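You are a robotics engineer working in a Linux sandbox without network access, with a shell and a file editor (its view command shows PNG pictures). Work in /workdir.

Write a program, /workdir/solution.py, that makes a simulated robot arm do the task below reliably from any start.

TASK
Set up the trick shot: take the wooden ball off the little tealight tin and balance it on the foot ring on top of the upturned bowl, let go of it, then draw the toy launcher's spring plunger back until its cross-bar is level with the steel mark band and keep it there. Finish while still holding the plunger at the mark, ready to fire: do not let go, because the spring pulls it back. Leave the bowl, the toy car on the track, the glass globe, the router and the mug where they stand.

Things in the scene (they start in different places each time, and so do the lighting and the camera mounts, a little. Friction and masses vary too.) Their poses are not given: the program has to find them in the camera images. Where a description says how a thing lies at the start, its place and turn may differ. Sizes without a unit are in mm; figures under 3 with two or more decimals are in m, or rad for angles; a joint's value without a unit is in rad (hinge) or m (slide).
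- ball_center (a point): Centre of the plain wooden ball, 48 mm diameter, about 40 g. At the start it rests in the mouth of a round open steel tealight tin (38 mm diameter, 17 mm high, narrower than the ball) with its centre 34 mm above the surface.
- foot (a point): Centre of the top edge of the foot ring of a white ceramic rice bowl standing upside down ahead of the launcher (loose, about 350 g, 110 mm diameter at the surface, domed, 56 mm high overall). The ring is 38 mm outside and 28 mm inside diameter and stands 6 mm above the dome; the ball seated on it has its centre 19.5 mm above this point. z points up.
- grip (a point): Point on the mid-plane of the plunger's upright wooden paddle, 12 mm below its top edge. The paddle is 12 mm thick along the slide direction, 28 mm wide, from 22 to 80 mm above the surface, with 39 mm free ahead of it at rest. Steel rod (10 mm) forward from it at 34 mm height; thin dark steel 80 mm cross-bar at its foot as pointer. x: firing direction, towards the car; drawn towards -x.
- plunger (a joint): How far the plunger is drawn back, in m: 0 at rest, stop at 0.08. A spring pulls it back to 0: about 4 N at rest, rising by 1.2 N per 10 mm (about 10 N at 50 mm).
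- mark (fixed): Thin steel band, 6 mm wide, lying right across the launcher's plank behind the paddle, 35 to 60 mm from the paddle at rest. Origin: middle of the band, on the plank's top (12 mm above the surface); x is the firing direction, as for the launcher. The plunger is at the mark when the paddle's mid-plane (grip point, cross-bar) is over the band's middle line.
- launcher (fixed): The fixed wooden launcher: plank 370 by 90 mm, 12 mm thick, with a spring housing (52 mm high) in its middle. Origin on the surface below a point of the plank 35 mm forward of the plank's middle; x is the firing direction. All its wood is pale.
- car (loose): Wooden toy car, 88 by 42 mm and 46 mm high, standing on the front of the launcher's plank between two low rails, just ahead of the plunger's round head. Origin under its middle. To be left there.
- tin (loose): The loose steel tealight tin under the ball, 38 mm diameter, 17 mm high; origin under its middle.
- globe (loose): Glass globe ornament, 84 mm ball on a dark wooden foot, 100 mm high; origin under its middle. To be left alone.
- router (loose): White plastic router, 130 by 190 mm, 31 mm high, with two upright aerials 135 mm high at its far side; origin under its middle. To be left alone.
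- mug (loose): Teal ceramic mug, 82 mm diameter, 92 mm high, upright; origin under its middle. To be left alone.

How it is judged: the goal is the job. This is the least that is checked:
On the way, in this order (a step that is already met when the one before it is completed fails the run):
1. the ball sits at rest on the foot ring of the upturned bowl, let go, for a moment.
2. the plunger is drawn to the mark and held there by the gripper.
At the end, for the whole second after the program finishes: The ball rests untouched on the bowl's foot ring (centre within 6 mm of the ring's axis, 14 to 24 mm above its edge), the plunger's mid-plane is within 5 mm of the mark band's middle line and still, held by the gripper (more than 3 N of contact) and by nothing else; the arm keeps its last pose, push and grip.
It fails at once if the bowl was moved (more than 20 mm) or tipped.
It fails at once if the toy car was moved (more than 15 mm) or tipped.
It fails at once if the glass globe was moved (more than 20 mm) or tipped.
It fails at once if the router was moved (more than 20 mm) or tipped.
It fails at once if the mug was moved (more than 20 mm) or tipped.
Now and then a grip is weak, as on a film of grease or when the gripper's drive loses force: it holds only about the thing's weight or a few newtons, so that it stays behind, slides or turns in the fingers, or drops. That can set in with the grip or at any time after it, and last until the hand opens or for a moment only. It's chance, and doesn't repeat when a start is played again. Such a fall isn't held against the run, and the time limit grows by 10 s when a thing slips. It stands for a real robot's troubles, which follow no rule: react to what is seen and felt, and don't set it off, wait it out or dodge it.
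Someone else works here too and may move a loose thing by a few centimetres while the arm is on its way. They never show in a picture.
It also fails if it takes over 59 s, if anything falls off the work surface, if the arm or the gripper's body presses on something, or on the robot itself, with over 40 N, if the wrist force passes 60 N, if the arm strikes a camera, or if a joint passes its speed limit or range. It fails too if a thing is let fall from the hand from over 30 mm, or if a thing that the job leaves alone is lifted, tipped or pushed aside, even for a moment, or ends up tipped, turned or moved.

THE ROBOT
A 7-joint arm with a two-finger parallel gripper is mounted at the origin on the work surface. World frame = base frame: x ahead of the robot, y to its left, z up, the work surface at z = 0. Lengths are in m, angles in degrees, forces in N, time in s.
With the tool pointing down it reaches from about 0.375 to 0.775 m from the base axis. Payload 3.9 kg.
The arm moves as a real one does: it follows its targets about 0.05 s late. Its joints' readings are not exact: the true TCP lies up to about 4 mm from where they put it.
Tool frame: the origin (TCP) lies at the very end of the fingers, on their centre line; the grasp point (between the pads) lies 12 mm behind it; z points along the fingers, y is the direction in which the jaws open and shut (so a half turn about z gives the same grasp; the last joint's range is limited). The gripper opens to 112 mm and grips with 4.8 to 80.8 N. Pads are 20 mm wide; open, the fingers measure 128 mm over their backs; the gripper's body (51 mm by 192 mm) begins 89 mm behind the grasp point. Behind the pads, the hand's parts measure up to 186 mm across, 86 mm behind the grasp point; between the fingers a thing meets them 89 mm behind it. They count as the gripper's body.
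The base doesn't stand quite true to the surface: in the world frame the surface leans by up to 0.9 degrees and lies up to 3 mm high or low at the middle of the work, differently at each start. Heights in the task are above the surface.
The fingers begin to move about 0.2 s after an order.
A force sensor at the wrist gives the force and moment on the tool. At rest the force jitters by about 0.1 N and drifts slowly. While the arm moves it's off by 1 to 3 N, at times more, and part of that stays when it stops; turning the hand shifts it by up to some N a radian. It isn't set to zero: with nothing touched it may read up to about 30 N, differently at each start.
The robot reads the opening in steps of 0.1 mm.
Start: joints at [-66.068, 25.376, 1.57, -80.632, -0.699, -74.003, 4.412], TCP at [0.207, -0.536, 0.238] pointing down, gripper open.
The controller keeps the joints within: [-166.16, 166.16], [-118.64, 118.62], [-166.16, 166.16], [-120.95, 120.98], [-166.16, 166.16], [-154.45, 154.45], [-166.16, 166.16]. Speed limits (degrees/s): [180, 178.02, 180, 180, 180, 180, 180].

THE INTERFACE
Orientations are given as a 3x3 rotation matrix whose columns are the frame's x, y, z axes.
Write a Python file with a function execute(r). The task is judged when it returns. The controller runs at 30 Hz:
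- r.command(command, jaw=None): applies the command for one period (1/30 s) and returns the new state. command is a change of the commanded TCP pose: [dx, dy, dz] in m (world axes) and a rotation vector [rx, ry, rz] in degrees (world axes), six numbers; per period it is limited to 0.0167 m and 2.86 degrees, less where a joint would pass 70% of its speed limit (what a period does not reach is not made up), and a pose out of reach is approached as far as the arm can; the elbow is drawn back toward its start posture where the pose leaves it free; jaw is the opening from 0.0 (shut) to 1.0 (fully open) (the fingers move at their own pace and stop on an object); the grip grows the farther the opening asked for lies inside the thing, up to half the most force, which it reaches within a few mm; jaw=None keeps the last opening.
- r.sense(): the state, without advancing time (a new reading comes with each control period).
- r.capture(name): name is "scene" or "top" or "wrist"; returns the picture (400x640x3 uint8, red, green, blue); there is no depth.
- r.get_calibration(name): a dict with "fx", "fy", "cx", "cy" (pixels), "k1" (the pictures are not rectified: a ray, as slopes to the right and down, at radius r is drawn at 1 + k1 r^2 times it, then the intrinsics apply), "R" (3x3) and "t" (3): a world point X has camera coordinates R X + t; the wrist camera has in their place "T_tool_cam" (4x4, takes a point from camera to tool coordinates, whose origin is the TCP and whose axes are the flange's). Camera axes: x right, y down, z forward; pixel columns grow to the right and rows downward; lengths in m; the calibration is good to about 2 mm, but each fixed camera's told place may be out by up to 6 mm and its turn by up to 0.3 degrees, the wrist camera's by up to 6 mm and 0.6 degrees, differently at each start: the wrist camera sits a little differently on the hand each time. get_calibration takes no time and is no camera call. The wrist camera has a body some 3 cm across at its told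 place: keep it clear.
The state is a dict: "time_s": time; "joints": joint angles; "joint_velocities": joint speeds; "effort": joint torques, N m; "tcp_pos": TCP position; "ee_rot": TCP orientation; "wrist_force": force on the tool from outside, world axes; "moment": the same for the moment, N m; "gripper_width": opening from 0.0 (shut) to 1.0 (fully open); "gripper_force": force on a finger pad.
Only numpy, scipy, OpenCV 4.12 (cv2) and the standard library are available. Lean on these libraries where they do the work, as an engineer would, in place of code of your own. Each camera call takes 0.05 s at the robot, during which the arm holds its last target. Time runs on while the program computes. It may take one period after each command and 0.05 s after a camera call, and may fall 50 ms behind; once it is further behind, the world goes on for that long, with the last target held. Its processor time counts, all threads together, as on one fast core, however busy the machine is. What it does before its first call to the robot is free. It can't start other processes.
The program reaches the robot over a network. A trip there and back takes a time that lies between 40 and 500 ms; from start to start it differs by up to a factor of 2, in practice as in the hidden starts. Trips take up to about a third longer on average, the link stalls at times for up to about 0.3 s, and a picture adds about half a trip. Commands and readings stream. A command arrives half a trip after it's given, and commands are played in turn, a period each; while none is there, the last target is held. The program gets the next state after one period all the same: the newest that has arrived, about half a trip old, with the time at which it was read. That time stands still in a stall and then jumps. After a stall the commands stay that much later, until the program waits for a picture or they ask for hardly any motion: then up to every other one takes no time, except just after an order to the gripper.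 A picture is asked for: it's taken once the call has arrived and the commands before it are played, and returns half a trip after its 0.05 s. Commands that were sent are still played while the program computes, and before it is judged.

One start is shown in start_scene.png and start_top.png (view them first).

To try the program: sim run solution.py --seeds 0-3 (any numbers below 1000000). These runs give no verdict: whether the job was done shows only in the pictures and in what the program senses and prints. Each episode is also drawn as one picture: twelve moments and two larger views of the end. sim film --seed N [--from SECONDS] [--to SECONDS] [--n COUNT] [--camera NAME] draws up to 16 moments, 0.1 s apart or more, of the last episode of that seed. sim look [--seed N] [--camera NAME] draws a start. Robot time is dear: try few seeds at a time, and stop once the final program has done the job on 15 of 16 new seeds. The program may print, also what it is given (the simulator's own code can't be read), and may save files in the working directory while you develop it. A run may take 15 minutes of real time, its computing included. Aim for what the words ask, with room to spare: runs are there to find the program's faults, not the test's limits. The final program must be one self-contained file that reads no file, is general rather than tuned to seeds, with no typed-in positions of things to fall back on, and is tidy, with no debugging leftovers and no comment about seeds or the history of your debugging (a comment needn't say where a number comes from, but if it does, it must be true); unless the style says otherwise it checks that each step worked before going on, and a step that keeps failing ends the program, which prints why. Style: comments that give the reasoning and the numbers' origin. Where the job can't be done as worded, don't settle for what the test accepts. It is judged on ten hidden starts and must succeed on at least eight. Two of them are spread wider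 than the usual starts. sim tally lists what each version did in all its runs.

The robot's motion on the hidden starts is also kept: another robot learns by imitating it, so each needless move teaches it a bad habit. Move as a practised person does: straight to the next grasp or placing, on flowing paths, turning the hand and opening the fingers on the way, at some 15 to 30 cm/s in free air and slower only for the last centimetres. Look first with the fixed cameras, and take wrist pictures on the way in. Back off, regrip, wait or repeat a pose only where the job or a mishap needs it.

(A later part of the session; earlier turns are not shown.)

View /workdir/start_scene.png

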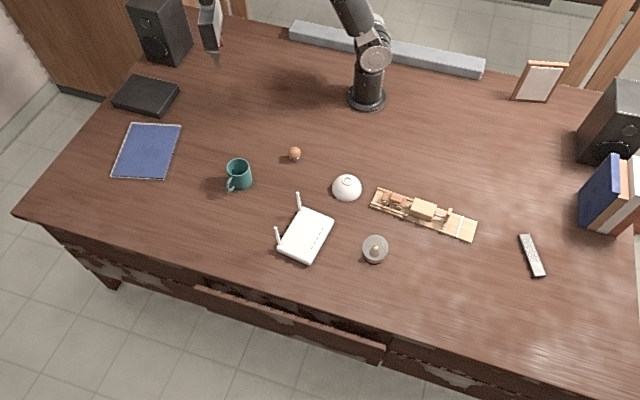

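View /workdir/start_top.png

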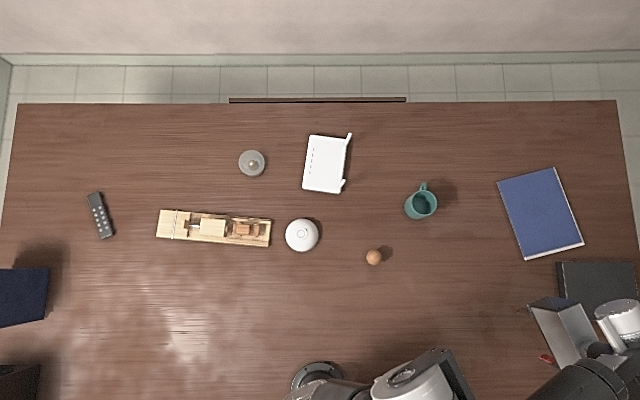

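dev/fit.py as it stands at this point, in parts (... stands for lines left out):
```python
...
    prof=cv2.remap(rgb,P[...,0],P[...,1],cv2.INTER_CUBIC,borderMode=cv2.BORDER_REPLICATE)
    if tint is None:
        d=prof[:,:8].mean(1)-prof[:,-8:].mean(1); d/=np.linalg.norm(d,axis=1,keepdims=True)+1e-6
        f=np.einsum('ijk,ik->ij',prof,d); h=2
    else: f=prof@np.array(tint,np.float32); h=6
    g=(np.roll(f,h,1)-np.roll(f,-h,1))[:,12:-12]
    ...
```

```bash
cd /workdir; cat > solution.py <<'E'
"""Trick shot: seat the ball on the bowl's foot ring, then draw the plunger to the mark.

A fixed camera gives everything to about a centimetre. Each target is then measured
again with the wrist camera from just above it, by fitting its known outline to the
picture. That camera is first calibrated on the finger pads, so targets are known
relative to the fingers, and the errors of the joints and of the surface drop out.

Lengths are in m and angles in rad. The hand always points down; a pose is
(x, y, z, yaw), yaw being the heading of the tool's x axis, the camera's side.
"""
import cv2
import numpy as np
from scipy.ndimage import uniform_filter1d
from scipy.optimize import least_squares
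from scipy.spatial.transform import Rotation

cv2.setNumThreads(1)  # processor time counts over all threads

# Sizes from the task description.
DT = 1 / 30
JAW_SPAN = 0.112
BALL_R = 0.024
BALL_ON_TIN = 0.034
BOWL_R = 0.055
BOWL_H = 0.056
SEAT_H = BOWL_H + 0.0195  # the seated ball's centre above the surface
PLANK_HALF = (0.185, 0.045)
PLANK_H = 0.012
PADDLE_T = 0.012
PADDLE_TOP = 0.080
TIN_R, TIN_H = 0.019, 0.017
MUG_H = 0.092
AERIAL_H = 0.135
GRASP_DEPTH = 0.012  # from the TCP back to the middle of the pads
REACH = (0.35, 0.79)  # the stated 0.375 to 0.775, which is approximate, widened a little

# The paddle's place at rest along the plank, from its middle, as measured in wrist pictures.
PADDLE_REST = -0.079

# Openings: 14 mm a side round the ball, 12 mm round the paddle. The front finger, 8 mm
# thick, then still stays 19 mm from the spring housing.
BALL_OPEN = 2 * BALL_R + 0.028
PADDLE_OPEN = PADDLE_T + 0.024
SQUEEZE = 0.008  # an order this far inside a thing gives the whole 40 N
FIRM = 15.0  # N; a sound grip reads far more, a weak one a few newtons

TRAVEL = 0.28  # m/s
CARRY = 0.22
NEAR = 0.15  # short moves close to things
ACCEL = 0.8  # m/s^2
TURN_ARM = 0.2  # m of path that count as much as 1 rad of yaw: at most 80 deg/s

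# Weights on (R, G, B). Colour differences ignore glare, which adds to all three alike.
WOOD = (1, 1, -2)
RED = (1, -1, 0)
WHITE = (0, 0, 1)  # the desk and all the wood are dark in blue

UP = np.array([0.0, 0.0, 1.0])


class GiveUp(Exception):
    """A step cannot be done; the message says why."""


def heading(angle):
    return np.array([np.cos(angle), np.sin(angle), 0.0])


def at_height(point, z):
    return np.array([point[0], point[1], z])


def flat_distance(a, b):
    return np.linalg.norm((a - b)[..., :2], axis=-1)


def hand_rotation(yaw):
    return np.column_stack([heading(yaw), heading(yaw - np.pi / 2), -UP])


def grid(centre, yaw, half_x, half_y, step):
    """Level grid of points; its first index runs along yaw, its second to the left."""
    a, b = (np.arange(-round(h / step), round(h / step) + 1) * step for h in (half_x, half_y))
    return centre + a[:, None, None] * heading(yaw) + b[None, :, None] * heading(yaw + np.pi / 2)


# ---------------------------------------------------------------- pictures

class View:
    """A picture with its camera's pose and a mask of the pixels that the hand leaves free."""

    def __init__(self, image, calibration, rotation, eye):
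        self.rgb = image.astype(np.float32)
        self.focal = np.array([calibration["fx"], calibration["fy"]])
        self.centre = np.array([calibration["cx"], calibration["cy"]])
        self.k1 = calibration["k1"]
        self.rotation, self.eye = rotation, eye  # camera axes and place in the world
        self.free = np.ones(image.shape[:2], np.uint8)

    def project(self, points):
        p = (points - self.eye) @ self.rotation
        slope = p[..., :2] / np.maximum(p[..., 2:], 1e-3)
        # Capped far outside the picture, where the distortion would fold points back in.
        r2 = np.minimum((slope ** 2).sum(-1, keepdims=True), 4.0)
        return slope * (1 + self.k1 * r2) * self.focal + self.centre

    def sees(self, pixels):
        pixels = np.atleast_3d(pixels.astype(np.float32).T).T
        free = cv2.remap(self.free, pixels[..., 0], pixels[..., 1], cv2.INTER_NEAREST)
        return free.squeeze() > 0

    def sample(self, points):
        """Colours at a grid of world points, NaN where they are hidden."""
        pixels = self.project(points).astype(np.float32)
        colours = cv2.remap(self.rgb, pixels[..., 0], pixels[..., 1], cv2.INTER_LINEAR)
        colours[~self.sees(pixels)] = np.nan
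        return colours

    def outline(self, points, tangents, outwards):
        """Pixels of points on an outline, and its outward normals in the picture."""
        pixels = self.project(points)
        along = self.project(points + 1e-4 * tangents) - pixels
        out = self.project(points + 1e-4 * outwards) - pixels
        normals = along[:, ::-1] * (1, -1) / np.linalg.norm(along, axis=1, keepdims=True)
        return pixels, normals * np.sign((normals * out).sum(1, keepdims=True))

    def mask_hand(self, tcp, rotation, opening):
        """Mark what the fingers and the gripper's body hide, with a few pixels to spare."""
        def pixels(tool_points):
            return np.round(self.project(tcp + np.array(tool_points) @ rotation.T)).astype(np.int32)

        for side in (1, -1):
            # A finger is 8 mm thick at its tip and flares towards the body.
            corners = [(x, side * (opening / 2 + y), z) for x in (-0.011, 0.012)
                       for y, z in ((0, 0), (0.009, 0), (0, -0.08), (0.035, -0.08))]
            cv2.fillConvexPoly(self.free, cv2.convexHull(pixels(corners)), 0)
        self.free[pixels([(0.0255, 0, -0.098)])[0, 1]:] = 0  # the body's near edge
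        self.free = cv2.erode(self.free, np.ones((7, 7), np.uint8))


def tint(colours, weights):
    return colours @ np.array(weights, np.float32)


def trace_edges(rgb, pixels, normals, reach, weights):
    """Find the edge within reach pixels along each normal; return its pixels and strengths.

    With weights, the edge is where that tint falls fastest. The pictures' colour is
    blurred, so that is sure but a little biased. Without, each profile is read along its
    own inside-to-outside colour difference, which brings in the sharp brightness edge.
    """
    steps = np.arange(-reach - 3, reach + 3.01, 0.25)
    where = (pixels[:, None] + steps[:, None] * normals[:, None]).astype(np.float32)
    colours = cv2.remap(rgb, where[..., 0], where[..., 1], cv2.INTER_CUBIC,
                        borderMode=cv2.BORDER_REPLICATE)
    if weights is None:
        contrast = colours[:, :8].mean(1) - colours[:, -8:].mean(1)
        contrast /= np.linalg.norm(contrast, axis=1, keepdims=True) + 1e-6
        profile, span = np.einsum("ijk,ik->ij", colours, contrast), 2
    else:
        profile, span = tint(colours, weights), 6
    fall = (np.roll(profile, span, 1) - np.roll(profile, -span, 1))[:, 12:-12]
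    strength = fall.max(1)
    # The centroid of the peak's top places the edge to a fraction of a pixel.
    near_peak = np.abs(np.arange(fall.shape[1]) - fall.argmax(1)[:, None]) <= 6
    top = np.clip(fall - 0.7 * strength[:, None], 0, None) * near_peak
    offset = top @ steps[12:-12] / (top.sum(1) + 1e-6)
    return pixels + offset[:, None] * normals, strength


def fit_outline(view, model, guess, spread, stages):
    """Fit model(parameters) -> (pixels, normals) to the picture's edges, coarse to fine.

    spread says how far each parameter may plausibly lie from the guess; a stage is
    (reach, weights) for trace_edges. Returns None unless half of the visible outline
    ends up within a pixel of an edge.
    """
    guess, spread = np.array(guess, float), np.array(spread, float)
    best = guess
    for reach, weights in stages:
        pixels, normals = model(best)
        edges, strength = trace_edges(view.rgb, pixels, normals, reach, weights)
        seen = view.sees(pixels) & view.sees(edges)
        if seen.sum() < 15:
            return None
        used = seen & (strength > max(3.0, 0.25 * np.median(strength[seen])))

        def misfit(parameters):
            gaps = ((model(parameters)[0] - edges) * normals).sum(1)
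            return np.r_[gaps[used], 0.7 * (parameters - guess) / spread]

        result = least_squares(misfit, best, x_scale=spread, loss="cauchy",
                               f_scale=max(0.5, reach / 5), max_nfev=12)
        best = result.x
    matched = (np.abs(result.fun[:-len(best)]) < 1.0).sum()
    return best if matched >= 0.5 * seen.sum() else None


def find_disc(view, points, weights, inner, outer, allowed=True):
    """The grid point where a tint at radius inner best stands out over that at radius outer.

    The score is the contrast that 70% of the visible directions reach, so that straight
    edges, corners and patches of glare score little. Returns (point, score).
    """
    step = np.linalg.norm(points[1, 0] - points[0, 0])
    level = tint(view.sample(points), weights)
    rim = int(np.ceil(outer / step))
    padded = np.pad(level, rim, constant_values=np.nan)

    def shifted(radius, angle):
        i, j = rim + np.round(radius / step * heading(angle)[:2]).astype(int)
        return padded[i:i + level.shape[0], j:j + level.shape[1]]

    contrast = np.sort(np.stack([shifted(inner, a) - shifted(outer, a)
                                 for a in np.arange(16) * np.pi / 8], -1))  # NaN sorts last
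    count = np.isfinite(contrast).sum(-1)
    score = np.take_along_axis(contrast, (0.3 * count).astype(int)[..., None], -1)[..., 0]
    score = np.where((count >= 8) & allowed, score, -np.inf)
    best = np.unravel_index(score.argmax(), score.shape)
    return points[best], score[best]


def sphere_limb(view, centre, radius):
    """A sphere's outline as seen by the camera: offsets from its centre, tangents, outwards."""
    distance = np.linalg.norm(centre - view.eye)
    ray = (centre - view.eye) / distance
    first = np.cross(ray, view.rotation[:, 0])
    first /= np.linalg.norm(first)
    angles = np.linspace(0, 2 * np.pi, 100, endpoint=False)[:, None]
    outwards = np.cos(angles) * first + np.sin(angles) * np.cross(ray, first)
    sine = radius / distance
    return radius * (np.sqrt(1 - sine ** 2) * outwards - sine * ray), np.cross(ray, outwards), outwards


# ---------------------------------------------------------------- the things

def calibrate_wrist(image, calibration, opening):
    """The wrist camera's true pose on the tool, from the outlines of the two red pads.

    The turn about the axes across the fingers hardly shows and stays as told: the fitted
    shift makes up for it at the fingertips, and 0.6 degrees is 1 mm at 0.1 m from them.
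    """
    told = np.array(calibration["T_tool_cam"], float)
    # Measured in wrist pictures: the red ends 2 mm short of the TCP and is 2.3 mm thick.
    tip, thick, half = -0.002, 0.0023, 0.0097
    x, z = np.eye(3)[[0, 2]]
    rows = []
    for side in (1, -1):
        y = side * opening / 2
        rows += [((a, y, tip), x, z) for a in np.linspace(-0.008, 0.008, 12)]
        rows += [((-half, y, tip - a), z, -x) for a in np.linspace(0.002, 0.016, 10)]
        rows += [((half, y + side * thick, tip - a), z, x) for a in np.linspace(0.003, 0.025, 14)]
    pads = np.array(rows).transpose(1, 0, 2)
    view = View(image, calibration, told[:3, :3], told[:3, 3])

    def mount(p):
        return Rotation.from_rotvec(p[3] * z).as_matrix() @ told[:3, :3], told[:3, 3] + p[:3]

    def model(p):
        view.rotation, view.eye = mount(p)
        return view.outline(*pads)

    found = fit_outline(view, model, np.zeros(4), (0.004, 0.004, 0.004, 0.003),
                        ((14, RED), (6, RED), (3, RED), (3, RED)))
    return None if found is None else mount(found)


def find_plank(view):
    """The plank's middle and the angle of its length (to half a turn), or None."""
    step = 0.005
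    points = grid(np.array([0.5, 0, PLANK_H]), 0, 0.45, 0.75, step)  # all that the arm reaches
    level = tint(view.sample(points), (0, 1, -1))
    # Clipped, so that the plank's shaded and sunlit parts count alike.
    level = np.nan_to_num(np.clip(level - np.nanmedian(level), 0, 25))
    offsets = grid(np.zeros(3), 0, 0.24, 0.24, step)
    best_score, best = 5.0, None  # the plank scores 11 or more
    for angle in np.radians(np.arange(0, 180, 4)):
        beyond = np.maximum(np.abs(offsets @ heading(angle)) - PLANK_HALF[0],
                            np.abs(offsets @ heading(angle + np.pi / 2)) - PLANK_HALF[1])
        inside, border = beyond < 0, (beyond >= 0) & (beyond < 0.03)
        kernel = (inside / inside.sum() - border / border.sum()).astype(np.float32)
        score = cv2.filter2D(level, -1, kernel)
        if score.max() > best_score:
            best_score = score.max()
            best = points[np.unravel_index(score.argmax(), score.shape)], angle
    return best


def find_bowl(view, near, within):
    """The white disc of the bowl's size within a distance of a point: (point, score)."""
    points = grid(near, 0, within + 0.07, within + 0.07, 0.003)
    return find_disc(view, points, WHITE, 0.8 * BOWL_R, 1.2 * BOWL_R,
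                     flat_distance(points, near) <= within)


def find_ball(view, near, within, plank):
    """The ball's rough centre at near's height, or None. The launcher's wood is left out."""
    points = grid(near, 0, within + 0.04, within + 0.04, 0.004)
    middle, firing = plank
    on_plank = ((np.abs((points - middle) @ heading(firing)) < PLANK_HALF[0] + 0.01)
                & (np.abs((points - middle) @ heading(firing + np.pi / 2)) < PLANK_HALF[1] + 0.01))
    # The wide outer radius allows for the oval that an oblique view makes of the ball.
    point, score = find_disc(view, points, WOOD, 0.5 * BALL_R, 1.6 * BALL_R,
                             ~on_plank & (flat_distance(points, near) <= within))
    return point if score > 16 else None


def fit_ball(view, guess):
    def model(centre):
        offsets, tangents, outwards = sphere_limb(view, centre, BALL_R)
        return view.outline(centre + offsets, tangents, outwards)

    return fit_outline(view, model, guess, [0.015] * 3,
                       ((10, WOOD), (4, WOOD), (2, None), (1.5, None)))


def fit_bowl(view, guess):
    """The middle of the bowl's rim on the surface; the outline is that of a half sphere."""
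    def model(centre):
        offsets, tangents, outwards = sphere_limb(view, centre, BOWL_R)
        offsets[:, 2] = np.maximum(offsets[:, 2], 0)  # on the near side the rim is the outline
        offsets *= BOWL_R / np.linalg.norm(offsets, axis=1, keepdims=True)
        return view.outline(centre + offsets, tangents, outwards)

    return fit_outline(view, model, guess, [0.015] * 3, ((10, WHITE), (4, WHITE), (2, None)))


def fit_plank(view, middle, firing, slack):
    """The middle of the plank's top and the firing angle, from its sides and its rear end.

    slack is how many pixels the guess may be out. Only those stretches of the sides are
    used that the housing, the rails and the car leave in view.
    """
    x, y = np.eye(3)[:2]
    length, width = PLANK_HALF
    rows = [((a, width, 0), x, y) for a in np.linspace(-0.18, 0.14, 50)]
    rows += [((a, -width, 0), x, -y) for a in np.linspace(-0.18, -0.10, 30)]
    rows += [((-length, a, 0), y, -x) for a in np.linspace(-0.04, 0.04, 30)]
    points, tangents, outwards = np.array(rows).transpose(1, 0, 2)

    def model(p):
        turn = Rotation.from_rotvec(p[3] * UP).as_matrix().T
        return view.outline(p[:3] + points @ turn, tangents @ turn, outwards @ turn)

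    found = fit_outline(view, model, np.r_[middle, firing], (0.02, 0.02, 0.002, 0.05),
                        ((slack, (0, 1, -1)), (5, (0, 1, -1)), (3, None), (2, None)))
    return None if found is None else (found[:3], found[3])


def find_stripe(view, plank, expected, within, height, width, weights):
    """Where along the plank a steel stripe lies across it: the deepest dip of a tint, or None.

    It is read 22 to 34 mm to the camera's side, clear of the paddle and of the fingers.
    """
    middle, firing = plank
    step = 0.00025
    centre = middle + expected * heading(firing) + 0.028 * heading(firing + np.pi / 2) + height * UP
    points = grid(centre, firing, within + 2 * width, 0.006, step)
    profile = uniform_filter1d(np.nan_to_num(tint(view.sample(points), weights)).mean(1),
                               round(width / step))
    gap = round(1.5 * width / step)
    flanks = np.minimum(profile[:-2 * gap], profile[2 * gap:])
    depth = flanks - profile[gap:-gap]
    best = depth.argmax()
    if depth[best] < 0.1 * abs(flanks[best]):
        return None
    # The middle between the half-depth points is not drawn aside by a glint on one edge.
    around = profile[best:best + 2 * gap + 1]
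    low = np.flatnonzero(around < flanks[best] - depth[best] / 2)
    return expected + (best + low.mean() - (len(profile) - 1) / 2) * step


def find_cross_bar(view, plank, expected):
    # Dark steel, 4 mm thick, whose top is about 8 mm above the plank; wood is bright in red.
    return find_stripe(view, plank, expected, 0.008, 0.008, 0.004, (1, 0, 0))


def find_mark(view, plank, bar):
    # Bright or dull, the band has no colour. It lies 35 to 60 mm behind the paddle at rest.
    return find_stripe(view, plank, bar - 0.0475, 0.02, 0.001, 0.006, (1, 0, -1))


def mug_points(view, near, within):
    """Teal places, as (x, y, top); a plane at half the mug's height keeps parallax small."""
    points = grid(at_height(near, MUG_H / 2), 0, within, within, 0.005)
    red, green, blue = np.moveaxis(view.sample(points), -1, 0)
    teal = ((green - red > 10) & (green - blue > -12)).astype(np.uint8)
    return points[cv2.morphologyEx(teal, cv2.MORPH_OPEN, np.ones((2, 2))) > 0] * (1, 1, 2)


def pale_points(view, bowl):
    """Places brighter and greyer than the desk, as (x, y, top): the router and the globe.

    They all count as high as the aerials. Glare that gets in only makes the arm warier.
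    """
    points = grid(np.array([0.5, 0, 0.03]), 0, 0.4, 0.7, 0.005)
    colours = view.sample(points)
    blue, warmth = colours[..., 2], tint(colours, (1, 0, -1))
    pale = (blue > np.nanmedian(blue) + 40) & (warmth < 0.5 * np.nanmedian(warmth))
    pale &= flat_distance(points, bowl) > BOWL_R + 0.025
    found = points[cv2.morphologyEx(pale.astype(np.uint8), cv2.MORPH_OPEN, np.ones((3, 3))) > 0]
    found[:, 2] = AERIAL_H
    return found


def round_points(centre, radius, top):
    points = grid(at_height(centre, top), 0, radius, radius, 0.005).reshape(-1, 3)
    return points[flat_distance(points, centre) <= radius]


# ---------------------------------------------------------------- motion

def plan_path(poses, speed, creep):
    """One pose per period through the given ones: corners rounded, speed changing smoothly.

    creep is (length, speed) of a slow last stretch.
    """
    scale = np.array([1, 1, 1, TURN_ARM])
    knots = [poses[0] * scale]
    for pose in poses[1:]:
        if np.linalg.norm(pose * scale - knots[-1]) > 1e-4:
            knots.append(pose * scale)
    if len(knots) == 1:
        return poses[-1:]
    line = [knots[0]]
    for before, corner, after in zip(knots, knots[1:], knots[2:]):
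        a, b = (corner + (k - corner) * min(0.5, 0.04 / np.linalg.norm(k - corner))
                for k in (before, after))
        line += [(1 - u) ** 2 * a + 2 * u * (1 - u) * corner + u ** 2 * b
                 for u in np.linspace(0, 1, 40)]
    line = np.array(line + [knots[-1]])

    def resample(at, table, values):
        return np.column_stack([np.interp(at, table, column) for column in values.T])

    run = np.r_[0, np.cumsum(np.linalg.norm(np.diff(line, axis=0), axis=1))]
    s, ds = np.linspace(0, run[-1], max(5, int(run[-1] / 0.001)), retstep=True)
    line = resample(s, run, line)
    bend = np.linalg.norm(np.gradient(np.gradient(line, ds, axis=0), ds, axis=0), axis=1)
    limit = np.minimum(speed, np.sqrt(2 * ACCEL / (bend + 1e-6)))
    if creep:
        slow = s > s[-1] - creep[0]
        limit[slow] = np.minimum(limit[slow], creep[1])
    limit[[0, -1]] = 0
    # The fastest profile under the limits that never changes speed faster than ACCEL.
    gain = 2 * ACCEL * s
    v = np.sqrt(np.maximum(0, np.minimum(np.minimum.accumulate(limit ** 2 - gain) + gain,
                           np.minimum.accumulate((limit ** 2 + gain)[::-1])[::-1] - gain)))
    times = np.r_[0, np.cumsum(2 * ds / (v[1:] + v[:-1]))]
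    # A running mean over five periods takes the jerk out of the starts and stops.
    path = resample(np.arange(-2 * DT, times[-1] + 3 * DT, DT), times, line)
    return uniform_filter1d(path, 5, axis=0, mode="nearest")[1:] / scale


class Arm:
    """Keeps track of the commanded pose, since the robot takes only changes of it."""

    def __init__(self, robot):
        self.robot = robot
        self.state = robot.sense()
        self.mount = None
        self.adopt_sensed_pose()

    def adopt_sensed_pose(self):
        self.rotation = np.array(self.state["ee_rot"])
        self.pos = np.array(self.state["tcp_pos"])
        self.yaw = np.arctan2(self.rotation[1, 0], self.rotation[0, 0])

    @property
    def opening(self):
        return self.state["gripper_width"] * JAW_SPAN

    def step(self, pose, opening=None):
        rotation = hand_rotation(pose[3])
        turn = Rotation.from_matrix(rotation @ self.rotation.T).as_rotvec(degrees=True)
        jaw = None if opening is None else opening / JAW_SPAN
        self.state = self.robot.command(np.r_[pose[:3] - self.pos, turn], jaw)
        self.pos, self.yaw, self.rotation = pose[:3].copy(), pose[3], rotation

    def hold(self, seconds, opening=None, until=None):
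        """Stand still for that long, or until the condition is met; return whether it was."""
        for _ in range(round(seconds / DT)):
            self.step(np.r_[self.pos, self.yaw], opening)
            if until and until():
                return True
        return False

    def move(self, waypoints, speed, opening=None, creep=None, abort=None):
        """Flow through (point, yaw) pairs. Return False if abort() stopped the move."""
        poses = np.array([np.r_[p, yaw] for p, yaw in [(self.pos, self.yaw), *waypoints]])
        for pose in plan_path(poses, speed, creep):
            stride = pose - np.r_[self.pos, self.yaw]
            self.step(pose, opening)
            if abort and abort():
                # Brake at 2 m/s^2, which from a creep means at once.
                periods = int(np.linalg.norm(stride[:3]) / (2.0 * DT ** 2))
                for share in np.arange(periods, 0, -1) / (periods + 1):
                    self.step(np.r_[self.pos, self.yaw] + share * stride)
                return False
        return True

    def touch_guard(self, newtons):
        """A test for an upward push. The sensor has no true zero, so now serves as zero."""
        zero = self.state["wrist_force"][2]
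        return lambda: self.state["wrist_force"][2] - zero > newtons

    def grip(self, size):
        """Close on a thing of that size; return whether it is there and held firmly."""
        def held():
            return self.state["gripper_force"] > FIRM and abs(self.opening - size) < 0.003

        def empty():
            return self.opening < size - 0.75 * SQUEEZE

        self.hold(1.5, size - SQUEEZE, until=lambda: held() or empty())
        return held()

    def release(self, opening):
        """Open, and return as soon as the fingers are seen to be well on their way."""
        if not self.hold(2.0, opening, until=lambda: self.opening > opening - 0.018):
            raise GiveUp("the gripper does not open")

    def look(self, name):
        calibration = self.robot.get_calibration(name)
        image = self.robot.capture(name)
        self.state = self.robot.sense()
        if name != "wrist":
            rotation = np.array(calibration["R"]).T
            return View(image, calibration, rotation, -rotation @ calibration["t"])
        if np.linalg.norm(self.state["tcp_pos"] - self.pos) > 0.004:
            # The reading is stale, or the arm is at the end of its reach and has lost part
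            # of a move. Once it has settled, go by where it really is.
            self.hold(0.6)
            image = self.robot.capture(name)
            self.state = self.robot.sense()
            if np.linalg.norm(self.state["tcp_pos"] - self.pos) > 0.004:
                self.adopt_sensed_pose()
        tcp, rotation = np.array(self.state["tcp_pos"]), np.array(self.state["ee_rot"])
        view = View(image, calibration, rotation @ self.mount[0], tcp + rotation @ self.mount[1])
        view.mask_hand(tcp, rotation, self.opening)
        return view


# ---------------------------------------------------------------- the job

class TrickShot:
    def __init__(self, robot):
        self.arm = Arm(robot)
        self.home = (self.arm.pos, self.arm.yaw)  # from here the arm hides nothing

    def run(self):
        self.survey()
        for attempt in range(5):
            if attempt:
                self.find_ball_again()
            if self.pick_ball() and self.place_ball():
                self.go_to_paddle()
                if self.ball_is_seated():
                    break
                print("The ball did not stay on the ring.")
        else:
            raise GiveUp("the ball is not on the ring after five tries")
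        self.draw_plunger()

    # ---- finding things

    def survey(self):
        """Calibrate the wrist camera and find everything roughly, before the arm moves."""
        arm = self.arm
        for _ in range(3):
            arm.mount = calibrate_wrist(arm.robot.capture("wrist"),
                                        arm.robot.get_calibration("wrist"), arm.opening)
            if arm.mount:
                break
        else:
            raise GiveUp("the wrist camera does not show the finger pads")
        for name in ("top", "scene", "top"):
            view = arm.look(name)
            plank = find_plank(view)
            if plank is None:
                continue
            # The launcher fires towards the end that has the bowl ahead of it.
            middle, angle = plank
            ends = [(*find_bowl(view, middle + 0.29 * heading(a), 0.12), a)
                    for a in (angle, angle - np.pi)]
            bowl, score, firing = max(ends, key=lambda end: end[1])
            # Of the two ways to write that angle, take the one that turns the hand least.
            firing += 2 * np.pi * round((arm.yaw - firing - np.pi / 2) / (2 * np.pi))
            self.plank, self.bowl = (middle, firing), at_height(bowl, 0.0)
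            self.ball = self.search_desk(view, BALL_ON_TIN)
            if score > 30 and self.ball is not None:
                self.tin = self.ball
                self.clutter = np.vstack([mug_points(view, self.ball, 0.6), pale_points(view, bowl)])
                return
        raise GiveUp("the fixed cameras do not show the launcher, the bowl and the ball")

    @property
    def launcher_yaw(self):
        """The yaw at which the jaws close along the plunger's travel."""
        return self.plank[1] + np.pi / 2

    def search_desk(self, view, height):
        return find_ball(view, np.array([0.5, 0, height]), 0.65, self.plank)

    def find_ball_again(self):
        """After a mishap: rise clear, find the ball, and wait until it has stopped rolling."""
        arm = self.arm
        arm.release(BALL_OPEN)
        arm.move([(at_height(arm.pos, max(arm.pos[2], 0.12)), arm.yaw)], NEAR)
        cameras, last, misses = ["wrist", "top", "scene"], None, 0
        for _ in range(40):
            # Half way between the ball's heights on the desk and on the tin.
            found = self.search_desk(arm.look(cameras[0]), (BALL_R + BALL_ON_TIN) / 2)
            if found is None:
                cameras.append(cameras.pop(0))
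                misses += 1
                if misses == 3:  # the arm itself may be in the way
                    arm.move([(arm.pos + 0.08 * UP, arm.yaw), self.home], TRAVEL)
                elif misses > 8:
                    break
            elif last is not None and flat_distance(found, last) < 0.005:
                self.ball = found
                return
            else:
                arm.hold(0.3)
            last = found
        raise GiveUp("the ball is nowhere to be seen at rest")

    def ball_is_seated(self):
        """The dome holds a ball nowhere else, so a ball seen up there is in the ring."""
        seat = self.bowl + SEAT_H * UP
        return any(find_ball(self.arm.look(name), seat, 0.025, self.plank) is not None
                   for name in ("top", "scene"))

    # ---- keeping clear

    def obstacles(self):
        """Places that the hand has to keep off, as (x, y, top)."""
        launcher = grid(at_height(self.plank[0], PADDLE_TOP), self.plank[1], *PLANK_HALF, 0.005)
        parts = [self.clutter, launcher.reshape(-1, 3), round_points(self.bowl, BOWL_R, BOWL_H)]
        if flat_distance(self.ball, self.tin) > 0.03:
            parts.append(round_points(self.tin, TIN_R, TIN_H))
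        return np.vstack(parts)

    def route(self, goal, yaw):
        """Waypoints to goal: straight if that is free, else up, over and down.

        The fingers reach 60 mm from the TCP, and things are known to about 15 mm. The 25 mm
        of headroom cover a held ball, which hangs 12 mm below the TCP, and the surface's lean.
        """
        start, things = self.arm.pos, self.obstacles()
        line = np.linspace(start, goal, 30)
        need = np.array([things[flat_distance(things, p) < 0.075, 2].max(initial=0) + 0.025
                         for p in line])
        if np.all(line[:, 2] >= need - 0.002):
            return [(goal, yaw)]
        return [(at_height(start, max(start[2], need.max())), self.arm.yaw),
                (at_height(goal, max(goal[2], need.max())), yaw), (goal, yaw)]

    def grasp_yaw(self, preferred):
        """The yaw nearest to the preferred one that leaves the hand room round the ball."""
        things = self.obstacles()
        things = things[flat_distance(things, self.ball) < 0.16]
        # Half sizes of the part of the hand that is as low as each thing's top: the flaring
        # fingers up to 85 mm above the tips, the gripper's body above that.
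        rise = things[:, 2] - (self.ball[2] - GRASP_DEPTH)
        half_x = np.where(rise > 0.085, 0.026, 0.013)
        half_y = np.where(rise > 0.085, 0.096, BALL_OPEN / 2 + 0.008 + 0.25 * np.maximum(rise, 0))

        def merit(yaw):
            dx = np.abs((things - self.ball) @ heading(yaw)) - half_x
            dy = np.abs((things - self.ball) @ heading(yaw + np.pi / 2)) - half_y
            room = np.hypot(np.maximum(dx, 0), np.maximum(dy, 0)) + np.minimum(np.maximum(dx, dy), 0)
            # 30 mm of room is plenty; a radian of extra turn has to gain at least 8 mm.
            return room.min(initial=0.03) - 0.008 * abs(yaw - preferred)

        turns = preferred + np.radians(np.arange(-175, 180, 5))
        # A half turn of yaws holds every grasp; this one stays well inside the last joint's range.
        return max((a for a in turns if -2.0 < a - self.launcher_yaw < 1.3), key=merit)

    # ---- the ball

    def pick_ball(self):
        """Measure the ball from above it and grip it. False if that has to be done afresh."""
        arm = self.arm
        # The turn towards the launcher is spread over the ways to the ball and to the bowl.
        yaw = self.grasp_yaw(arm.yaw + 0.65 * (self.launcher_yaw - arm.yaw))
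        for _ in range(3):
            if not REACH[0] < np.linalg.norm(self.ball[:2]) < REACH[1]:
                raise GiveUp("the ball lies out of reach")
            # The fingertips wait at least 30 mm over the ball, and above any tall neighbour.
            way = self.route(at_height(self.ball, 0.09), yaw)
            arm.move(way[:2], TRAVEL, BALL_OPEN)
            view = arm.look("wrist")
            rough = find_ball(view, self.ball, 0.10, self.plank)
            ball = None if rough is None else fit_ball(view, rough)
            if ball is None and rough is None:
                print("The ball is not where it was.")
                return False
            if flat_distance(self.ball, self.tin) < 0.03 and (ball is None or ball[2] > 0.028):
                self.tin = rough
            self.ball = rough if ball is None else ball
            self.clutter = np.vstack([self.clutter, mug_points(view, self.ball, 0.15)])
            yaw = self.grasp_yaw(arm.yaw)
            # A ball that was moved is seen at a slant, and may be rolling: look again from above.
            if ball is not None and flat_distance(ball, arm.pos) < 0.025:
                break
        else:
            print("The ball cannot be measured.")
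            return False
        goal = ball - GRASP_DEPTH * UP
        # The hand is centred and turned before the fingertips pass the top of anything.
        turning = abs(yaw - arm.yaw) > 0.05
        above = at_height(goal, arm.pos[2] if turning else max(goal[2] + 0.04, arm.pos[2] - 0.025))
        if not arm.move([(above, yaw), (goal, yaw)], NEAR, creep=(0.015, 0.07),
                        abort=arm.touch_guard(8.0)):
            print("The fingers met something on the way down to the ball.")
            return False
        if not arm.grip(2 * BALL_R):
            print("The grip on the ball is missing or weak.")
            return False
        return True

    def ball_is_lost(self):
        return self.arm.opening < 2 * BALL_R - 0.004

    def place_ball(self):
        """Carry the ball over the ring, measure both in one picture, set it down and let go."""
        arm = self.arm
        yaw = self.launcher_yaw
        self.bowl[2] = np.clip(self.ball[2] - BALL_ON_TIN, 0.0, 0.008)
        in_hand = np.array([0, 0, -GRASP_DEPTH])
        # 25 mm short of the seat the ball passes over the ring wherever the bowl really is.
        hover_z = self.bowl[2] + SEAT_H - GRASP_DEPTH + 0.025
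        for _ in range(4):
            hover = at_height(self.bowl, hover_z)
            way = self.route(hover, yaw)
            if len(way) == 1 and arm.pos[2] < hover_z - 0.03:  # straight up out of the tin first
                way.insert(0, (at_height(arm.pos, hover_z - 0.02), arm.yaw))
            if not arm.move(way, CARRY, abort=self.ball_is_lost):
                break
            view = arm.look("wrist")
            if self.ball_is_lost():
                break
            tcp, rotation = arm.state["tcp_pos"], np.array(arm.state["ee_rot"])
            ball = fit_ball(view, tcp + rotation @ in_hand)
            if ball is not None:  # it may have slid in the fingers
                in_hand = (ball - tcp) @ rotation
            # The ball hides part of the bowl's outline.
            limb = view.project(tcp + rotation @ in_hand
                                + sphere_limb(view, tcp + rotation @ in_hand, BALL_R + 0.003)[0])
            cv2.fillConvexPoly(view.free, np.round(limb).astype(np.int32), 0)
            rough, score = find_bowl(view, self.bowl + 0.005 * UP, 0.08)
            if score < 15:
                rough, score = find_bowl(arm.look("scene"), self.bowl + 0.025 * UP, 0.15)
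            if score < 15:
                raise GiveUp("the bowl is not to be seen")
            rough[2] = self.bowl[2]
            bowl = fit_bowl(view, rough)
            self.bowl = rough if bowl is None else bowl
            if ball is None or bowl is None or flat_distance(bowl, tcp) > 0.025:
                continue
            # Aim 1 mm above the seat: the ring then centres the ball, and the fingers do not
            # press it onto the ring's edge, which would shove the bowl.
            goal = bowl + (SEAT_H + 0.001) * UP - hand_rotation(yaw) @ in_hand
            touched = arm.touch_guard(4.0)
            arm.move([(goal + 0.012 * UP, yaw), (goal, yaw)], NEAR, creep=(0.008, 0.03),
                     abort=lambda: touched() or self.ball_is_lost())
            if arm.pos[2] - goal[2] < 0.004:
                arm.release(BALL_OPEN)
                return True
            if self.ball_is_lost():  # so low, it may well have dropped into the ring
                arm.release(BALL_OPEN)
                return True
            print("The ball touched down too early.")
            arm.move([(at_height(arm.pos, hover_z), yaw)], NEAR)
        else:
            raise GiveUp("the ball cannot be lined up with the ring")
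        print("The ball slipped from the fingers.")
        return False

    # ---- the plunger

    def on_slide(self, along):
        """The TCP's place when it holds the paddle at that point along the plank."""
        middle, firing = self.plank
        return middle + along * heading(firing) + (PADDLE_TOP - 2 * GRASP_DEPTH - PLANK_H) * UP

    def go_to_paddle(self):
        """Lift the open fingers over the seated ball and fly along the launcher."""
        arm = self.arm
        self.plank = (at_height(self.plank[0], self.bowl[2] + PLANK_H), self.plank[1])
        # The path starts to curve 40 mm before its corner, when the tips are nearly level with
        # the ball's top, where it is narrow.
        top = at_height(arm.pos, self.bowl[2] + SEAT_H + BALL_R + 0.04)
        hover = at_height(self.on_slide(PADDLE_REST), self.bowl[2] + PADDLE_TOP + 0.025)

        def narrow_once_clear():
            if flat_distance(arm.pos, self.bowl) > 0.09:
                arm.order(PADDLE_OPEN)

        arm.move([(top, arm.yaw), (hover, self.launcher_yaw)], TRAVEL, abort=narrow_once_clear)

    def measure_launcher(self):
        """Refine the plank's pose; return where the cross-bar and the mark lie along it."""
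        for _ in range(3):
            view = self.arm.look("wrist")
            plank = fit_plank(view, *self.plank, slack=22)
            bar = plank and find_cross_bar(view, plank, PADDLE_REST)
            mark = bar and find_mark(view, plank, bar)
            if mark:
                self.plank = plank
                return bar, mark
        raise GiveUp("the cross-bar and the mark cannot be made out")

    def paddle_is_loose(self):
        """The spring forces a weak grip open, and the paddle then runs ahead of the hand."""
        return abs(self.arm.opening - PADDLE_T) > 0.003

    def draw_plunger(self):
        arm = self.arm
        lined_up = False
        for _ in range(5):
            if not lined_up:
                bar, mark = self.measure_launcher()
                yaw = self.launcher_yaw
                # 1 mm behind the paddle: closing then draws it a little, and does not press it
                # against its front stop.
                rest = self.on_slide(bar - 0.001)
                hover_z = arm.pos[2]
                lined_up = arm.move([(rest + 0.032 * UP, yaw), (rest, yaw)], NEAR, PADDLE_OPEN,
                                    creep=(0.025, 0.08), abort=arm.touch_guard(8.0))
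            if lined_up and arm.grip(PADDLE_T):
                if self.pull_to(mark):
                    return
                # Hand the plunger back to its stop before opening, so that it does not fire.
                print("The grip on the paddle gave way.")
                arm.move([(rest, yaw)], 0.08)
                arm.release(PADDLE_OPEN)
                continue
            print("The grip on the paddle is missing or weak.")
            lined_up = lined_up and not self.paddle_is_loose()
            arm.release(PADDLE_OPEN)
            if not lined_up:
                arm.move([(at_height(arm.pos, hover_z), yaw)], NEAR)
        raise GiveUp("the paddle cannot be held")

    def pull_to(self, mark):
        """Draw the held plunger until the picture shows it at the mark. False if the grip fails."""
        arm = self.arm
        goal = self.on_slide(mark)
        for _ in range(4):
            if not arm.move([(goal, arm.yaw)], 0.10, creep=(0.006, 0.03), abort=self.paddle_is_loose):
                return False
            arm.hold(0.2)  # the arm yields a little to the spring and then makes it up
            view = arm.look("wrist")
            if self.paddle_is_loose():
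                return False
            # The cross-bar now hides the band, whose place is known from the plank's rear end.
            plank = fit_plank(view, *self.plank, slack=8)
            bar = plank and find_cross_bar(view, plank, mark)
            if not bar:
                continue
            if abs(bar - mark) < 0.002:  # the task allows 5 mm
                print("Ready to fire: the cross-bar is %.1f mm from the mark." % (1e3 * abs(bar - mark)))
                return True
            goal = goal + (mark - bar) * heading(self.plank[1])
        raise GiveUp("the picture does not confirm the cross-bar at the mark; still holding it")


def execute(r):
    try:
        TrickShot(r).run()
    except GiveUp as reason:
        print("Stopped:", reason)
E
python3 - <<'E'
import re
s=open('/workdir/solution.py').read()
s=s.replace('''        """Flow through (point, yaw) pairs. Return False if abort() stopped the move."""
''','''        """Flow through (point, yaw) pairs. Return False if abort() stopped the move.

        opening is an order for the fingers, or a function that gives one for each point.
        """
''').replace('''            self.step(pose, opening)
            if abort''','''            self.step(pose, opening(pose[:3]) if callable(opening) else opening)
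            if abort''')
s=s.replace('''
        def narrow_once_clear():
            if flat_distance(arm.pos, self.bowl) > 0.09:
                arm.order(PADDLE_OPEN)

        arm.move([(top, arm.yaw), (hover, self.launcher_yaw)], TRAVEL, abort=narrow_once_clear)
''','''        arm.move([(top, arm.yaw), (hover, self.launcher_yaw)], TRAVEL,
                 lambda point: PADDLE_OPEN if flat_distance(point, self.bowl) > 0.09 else None)
''')
open('/workdir/solution.py','w').write(s)
E
cat > dev/t3.py <<'E'
import sys,pickle,glob,time; sys.path.insert(0,'.')
import solution as S
from solution import *
np.set_printoptions(precision=1,suppress=True,linewidth=200)
d=pickle.load(open('data/p_0_3854.pkl','rb')); c=d['ctop']
fd=S.find_disc; sc=[]
def spy(view,points,w,i,o,allowed=True):
    p,s=fd(view,points,w,i,o,allowed); p2,s2=fd(view,points,w,i,o,allowed&(flat_distance(points,p)>.05)); sc.append((round(float(s)),float(np.round(s2)))); return p,s
class R:
    def __init__(s,i): s.i=i
    def sense(s): return d['s']
    def capture(s,n): return d['wrist'] if n=='wrist' else cv2.imread('pics/look_%d.png'%s.i)[...,::-1]
    def get_calibration(s,n): return d['c'+n]
t=time.time(); T=TrickShot(R(5)); T.survey(); print('time',time.time()-t)
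S.find_disc=spy; ims=[]
for i in [5]+list(range(6,22))+list(range(28,60)):
    sc.clear(); T=TrickShot(R(i)); T.survey(); pref=T.arm.yaw+.65*(T.launcher_yaw-T.arm.yaw); y=T.grasp_yaw(pref)
    way=T.route(at_height(T.ball,.09),y); T.arm.pos=T.ball-.012*UP; w2=T.route(at_height(T.bowl,.0885),0)
    print(i,sc,np.degrees([pref,y,T.launcher_yaw]),[round(p[2],3).item() for p,_ in way],[round(p[2],3).item() for p,_ in w2])
    v=T.arm.look('top'); im=v.rgb.astype(np.uint8).copy()
    for p in v.project(T.clutter*[1,1,0]+[0,0,.035]).astype(int): cv2.circle(im,tuple(p),0,(0,0,255))
    a,b=v.project(np.array([T.ball+s*.096*heading(y+np.pi/2) for s in(1,-1)])).astype(int); cv2.line(im,tuple(a),tuple(b),(0,255,0))
    ims.append(im[90:330,230:520,::-1])
cv2.imwrite('dev/m.png',np.vstack([np.hstack(ims[i*7:i*7+7]) for i in range(7)]))
X=[]
for i in [4]+list(range(22,28))+list(range(60,100)):
    m=calibrate_wrist(cv2.imread('pics/look_%d.png'%i)[...,::-1],d['cwrist'],.112); X.append(m[1]-d['cwrist']['T_tool_cam'][:3,3])
X=np.array(X)*1e3; print(X.mean(0),X.std(0),np.abs(X).max(0))
E
python3 dev/t3.py
```

View /workdir/dev/m.png

```text
time 0.21432805061340332
5 [(4, 4.0), (146, 4.0), (64, 16.0)] [-33.2 -33.2 -14. ] [0.238, 0.117, 0.09] [0.117, 0.117, 0.088]
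6 [(7, 5.0), (121, 3.0), (60, 20.0)] [-33.2 -13.2 -14. ] [0.238, 0.16, 0.09] [0.16, 0.16, 0.088]
7 [(8, 7.0), (95, 3.0), (43, 14.0)] [-25.4 -25.4  -2. ] [0.09] [0.081, 0.088, 0.088]
8 [(6, 5.0), (100, 5.0), (55, 9.0)] [-33.2 -33.2 -14. ] [0.09] [0.081, 0.088, 0.088]
9 [(5, 4.0), (119, 8.0), (44, 13.0)] [-28. -28.  -6.] [0.09] [0.081, 0.088, 0.088]
10 [(5, 4.0), (102, 6.0), (58, 11.0)] [-28. -28.  -6.] [0.09] [0.081, 0.088, 0.088]
11 [(6, 5.0), (126, 8.0), (42, 10.0)] [-30.6 -60.6 -10. ] [0.09] [0.081, 0.088, 0.088]
12 [(7, 7.0), (127, 5.0), (44, 25.0)] [-20.2 -20.2   6. ] [0.09] [0.081, 0.088, 0.088]
13 [(5, 4.0), (131, 6.0), (54, 17.0)] [-17.6 -17.6  10. ] [0.09] [0.081, 0.088, 0.088]
14 [(11, 6.0), (107, 6.0), (61, 20.0)] [-30.6 -30.6 -10. ] [0.09] [0.081, 0.088, 0.088]
15 [(4, 4.0), (110, 3.0), (53, 21.0)] [-33.2 -33.2 -14. ] [0.09] [0.081, 0.088, 0.088]
16 [(4, 3.0), (101, 4.0), (51, 20.0)] [-30.6 -30.6 -10. ] [0.09] [0.081, 0.088, 0.088]
17 [(11, 5.0), (92, 5.0), (39, 15.0)] [-28. -28.  -6.] [0.09] [0.081, 0.088, 0.088]
18 [(10, 8.0), (116, 3.0), (44, 20.0)] [-20.2 -20.2   6. ] [0.09] [0.081, 0.088, 0.088]
19 [(5, 3.0), (106, 4.0), (50, 17.0)] [-33.2 -33.2 -14. ] [0.09] [0.081, 0.088, 0.088]
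20 [(10, 7.0), (113, 8.0), (54, 20.0)] [-25.4 -25.4  -2. ] [0.09] [0.081, 0.088, 0.088]
21 [(8, 7.0), (117, 5.0), (33, 10.0)] [-28.   7.  -6.] [0.09] [0.081, 0.088, 0.088]
28 [(9, 5.0), (103, 4.0), (53, 18.0)] [-33.2 -33.2 -14. ] [0.09] [0.081, 0.088, 0.088]
29 [(12, 9.0), (106, 4.0), (58, 17.0)] [-33.2 -33.2 -14. ] [0.09] [0.081, 0.088, 0.088]
30 [(7, 5.0), (121, 4.0), (43, 15.0)] [-25.4 -25.4  -2. ] [0.09] [0.081, 0.088, 0.088]
31 [(8, 7.0), (114, 4.0), (56, 26.0)] [-30.6 -30.6 -10. ] [0.09] [0.081, 0.088, 0.088]
32 [(5, 4.0), (141, 3.0), (59, 23.0)] [-22.8 -22.8   2. ] [0.09] [0.081, 0.088, 0.088]
33 [(9, 8.0), (120, 4.0), (48, 11.0)] [-33.2 -33.2 -14. ] [0.09] [0.081, 0.088, 0.088]
34 [(13, 7.0), (137, 4.0), (56, 14.0)] [-25.4 -25.4  -2. ] [0.09] [0.081, 0.088, 0.088]
35 [(5, 4.0), (101, 8.0), (43, 16.0)] [-25.4 -25.4  -2. ] [0.09] [0.081, 0.088, 0.088]
36 [(18, 14.0), (107, 3.0), (56, 19.0)] [-22.8 -22.8   2. ] [0.09] [0.081, 0.088, 0.088]
37 [(4, 3.0), (112, 4.0), (48, 28.0)] [-28. -28.  -6.] [0.09] [0.081, 0.088, 0.088]
38 [(3, 3.0), (117, 6.0), (56, 13.0)] [-33.2 -33.2 -14. ] [0.09] [0.081, 0.088, 0.088]
39 [(7, 6.0), (121, 7.0), (69, 16.0)] [-28. -28.  -6.] [0.238, 0.117, 0.09] [0.117, 0.117, 0.088]
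40 [(4, 4.0), (107, 4.0), (56, 11.0)] [-22.8 -52.8   2. ] [0.09] [0.081, 0.088, 0.088]
41 [(9, 6.0), (128, 4.0), (37, 20.0)] [-25.4 -25.4  -2. ] [0.09] [0.081, 0.088, 0.088]
42 [(24, 13.0), (107, 4.0), (54, 13.0)] [-28. -28.  -6.] [0.09] [0.081, 0.088, 0.088]
43 [(14, 11.0), (113, 5.0), (60, 11.0)] [-30.6 -30.6 -10. ] [0.09] [0.081, 0.088, 0.088]
44 [(6, 5.0), (111, 3.0), (64, 12.0)] [-22.8 -22.8   2. ] [0.09] [0.081, 0.088, 0.088]
45 [(7, 6.0), (107, 6.0), (55, 13.0)] [-17.6 -17.6  10. ] [0.09] [0.081, 0.088, 0.088]
46 [(8, 7.0), (111, 4.0), (38, 13.0)] [-28. -28.  -6.] [0.09] [0.081, 0.088, 0.088]
47 [(7, 7.0), (124, 5.0), (53, 14.0)] [-20.2 -20.2   6. ] [0.09] [0.081, 0.088, 0.088]
48 [(5, 4.0), (84, 3.0), (57, 16.0)] [-22.8 -22.8   2. ] [0.09] [0.081, 0.088, 0.088]
49 [(10, 9.0), (129, 4.0), (56, 13.0)] [-28. -13.  -6.] [0.09] [0.081, 0.088, 0.088]
50 [(6, 6.0), (130, 3.0), (48, 12.0)] [-33.2 -33.2 -14. ] [0.09] [0.081, 0.088, 0.088]
51 [(12, 11.0), (120, 4.0), (53, 9.0)] [-20.2 -55.2   6. ] [0.238, 0.117, 0.09] [0.117, 0.117, 0.088]
52 [(3, 3.0), (80, 3.0), (45, 19.0)] [-22.8 -22.8   2. ] [0.09] [0.081, 0.088, 0.088]
53 [(6, 5.0), (105, 3.0), (43, 14.0)] [-20.2 -20.2   6. ] [0.09] [0.081, 0.088, 0.088]
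54 [(10, 7.0), (110, 4.0), (50, 9.0)] [-15. -80.  14.] [0.238, 0.117, 0.09] [0.117, 0.117, 0.088]
55 [(8, 7.0), (108, 2.0), (57, 15.0)] [-20.2  54.8   6. ] [0.238, 0.117, 0.09] [0.16, 0.16, 0.088]
56 [(10, 6.0), (91, 4.0), (46, 15.0)] [-22.8 -22.8   2. ] [0.09] [0.081, 0.088, 0.088]
57 [(7, 6.0), (112, 2.0), (59, 27.0)] [-30.6 -90.6 -10. ] [0.238, 0.117, 0.09] [0.117, 0.117, 0.088]
58 [(4, 3.0), (115, 5.0), (63, 16.0)] [-22.8 -22.8   2. ] [0.238, 0.117, 0.09] [0.117, 0.117, 0.088]
59 [(11, 7.0), (106, 4.0), (55, 19.0)] [-22.8 -22.8   2. ] [0.09] [0.081, 0.088, 0.088]
[ 0.8 -0.7  0.7] [2.7 2.4 2.7] [5.3 6.4 5.4]
```

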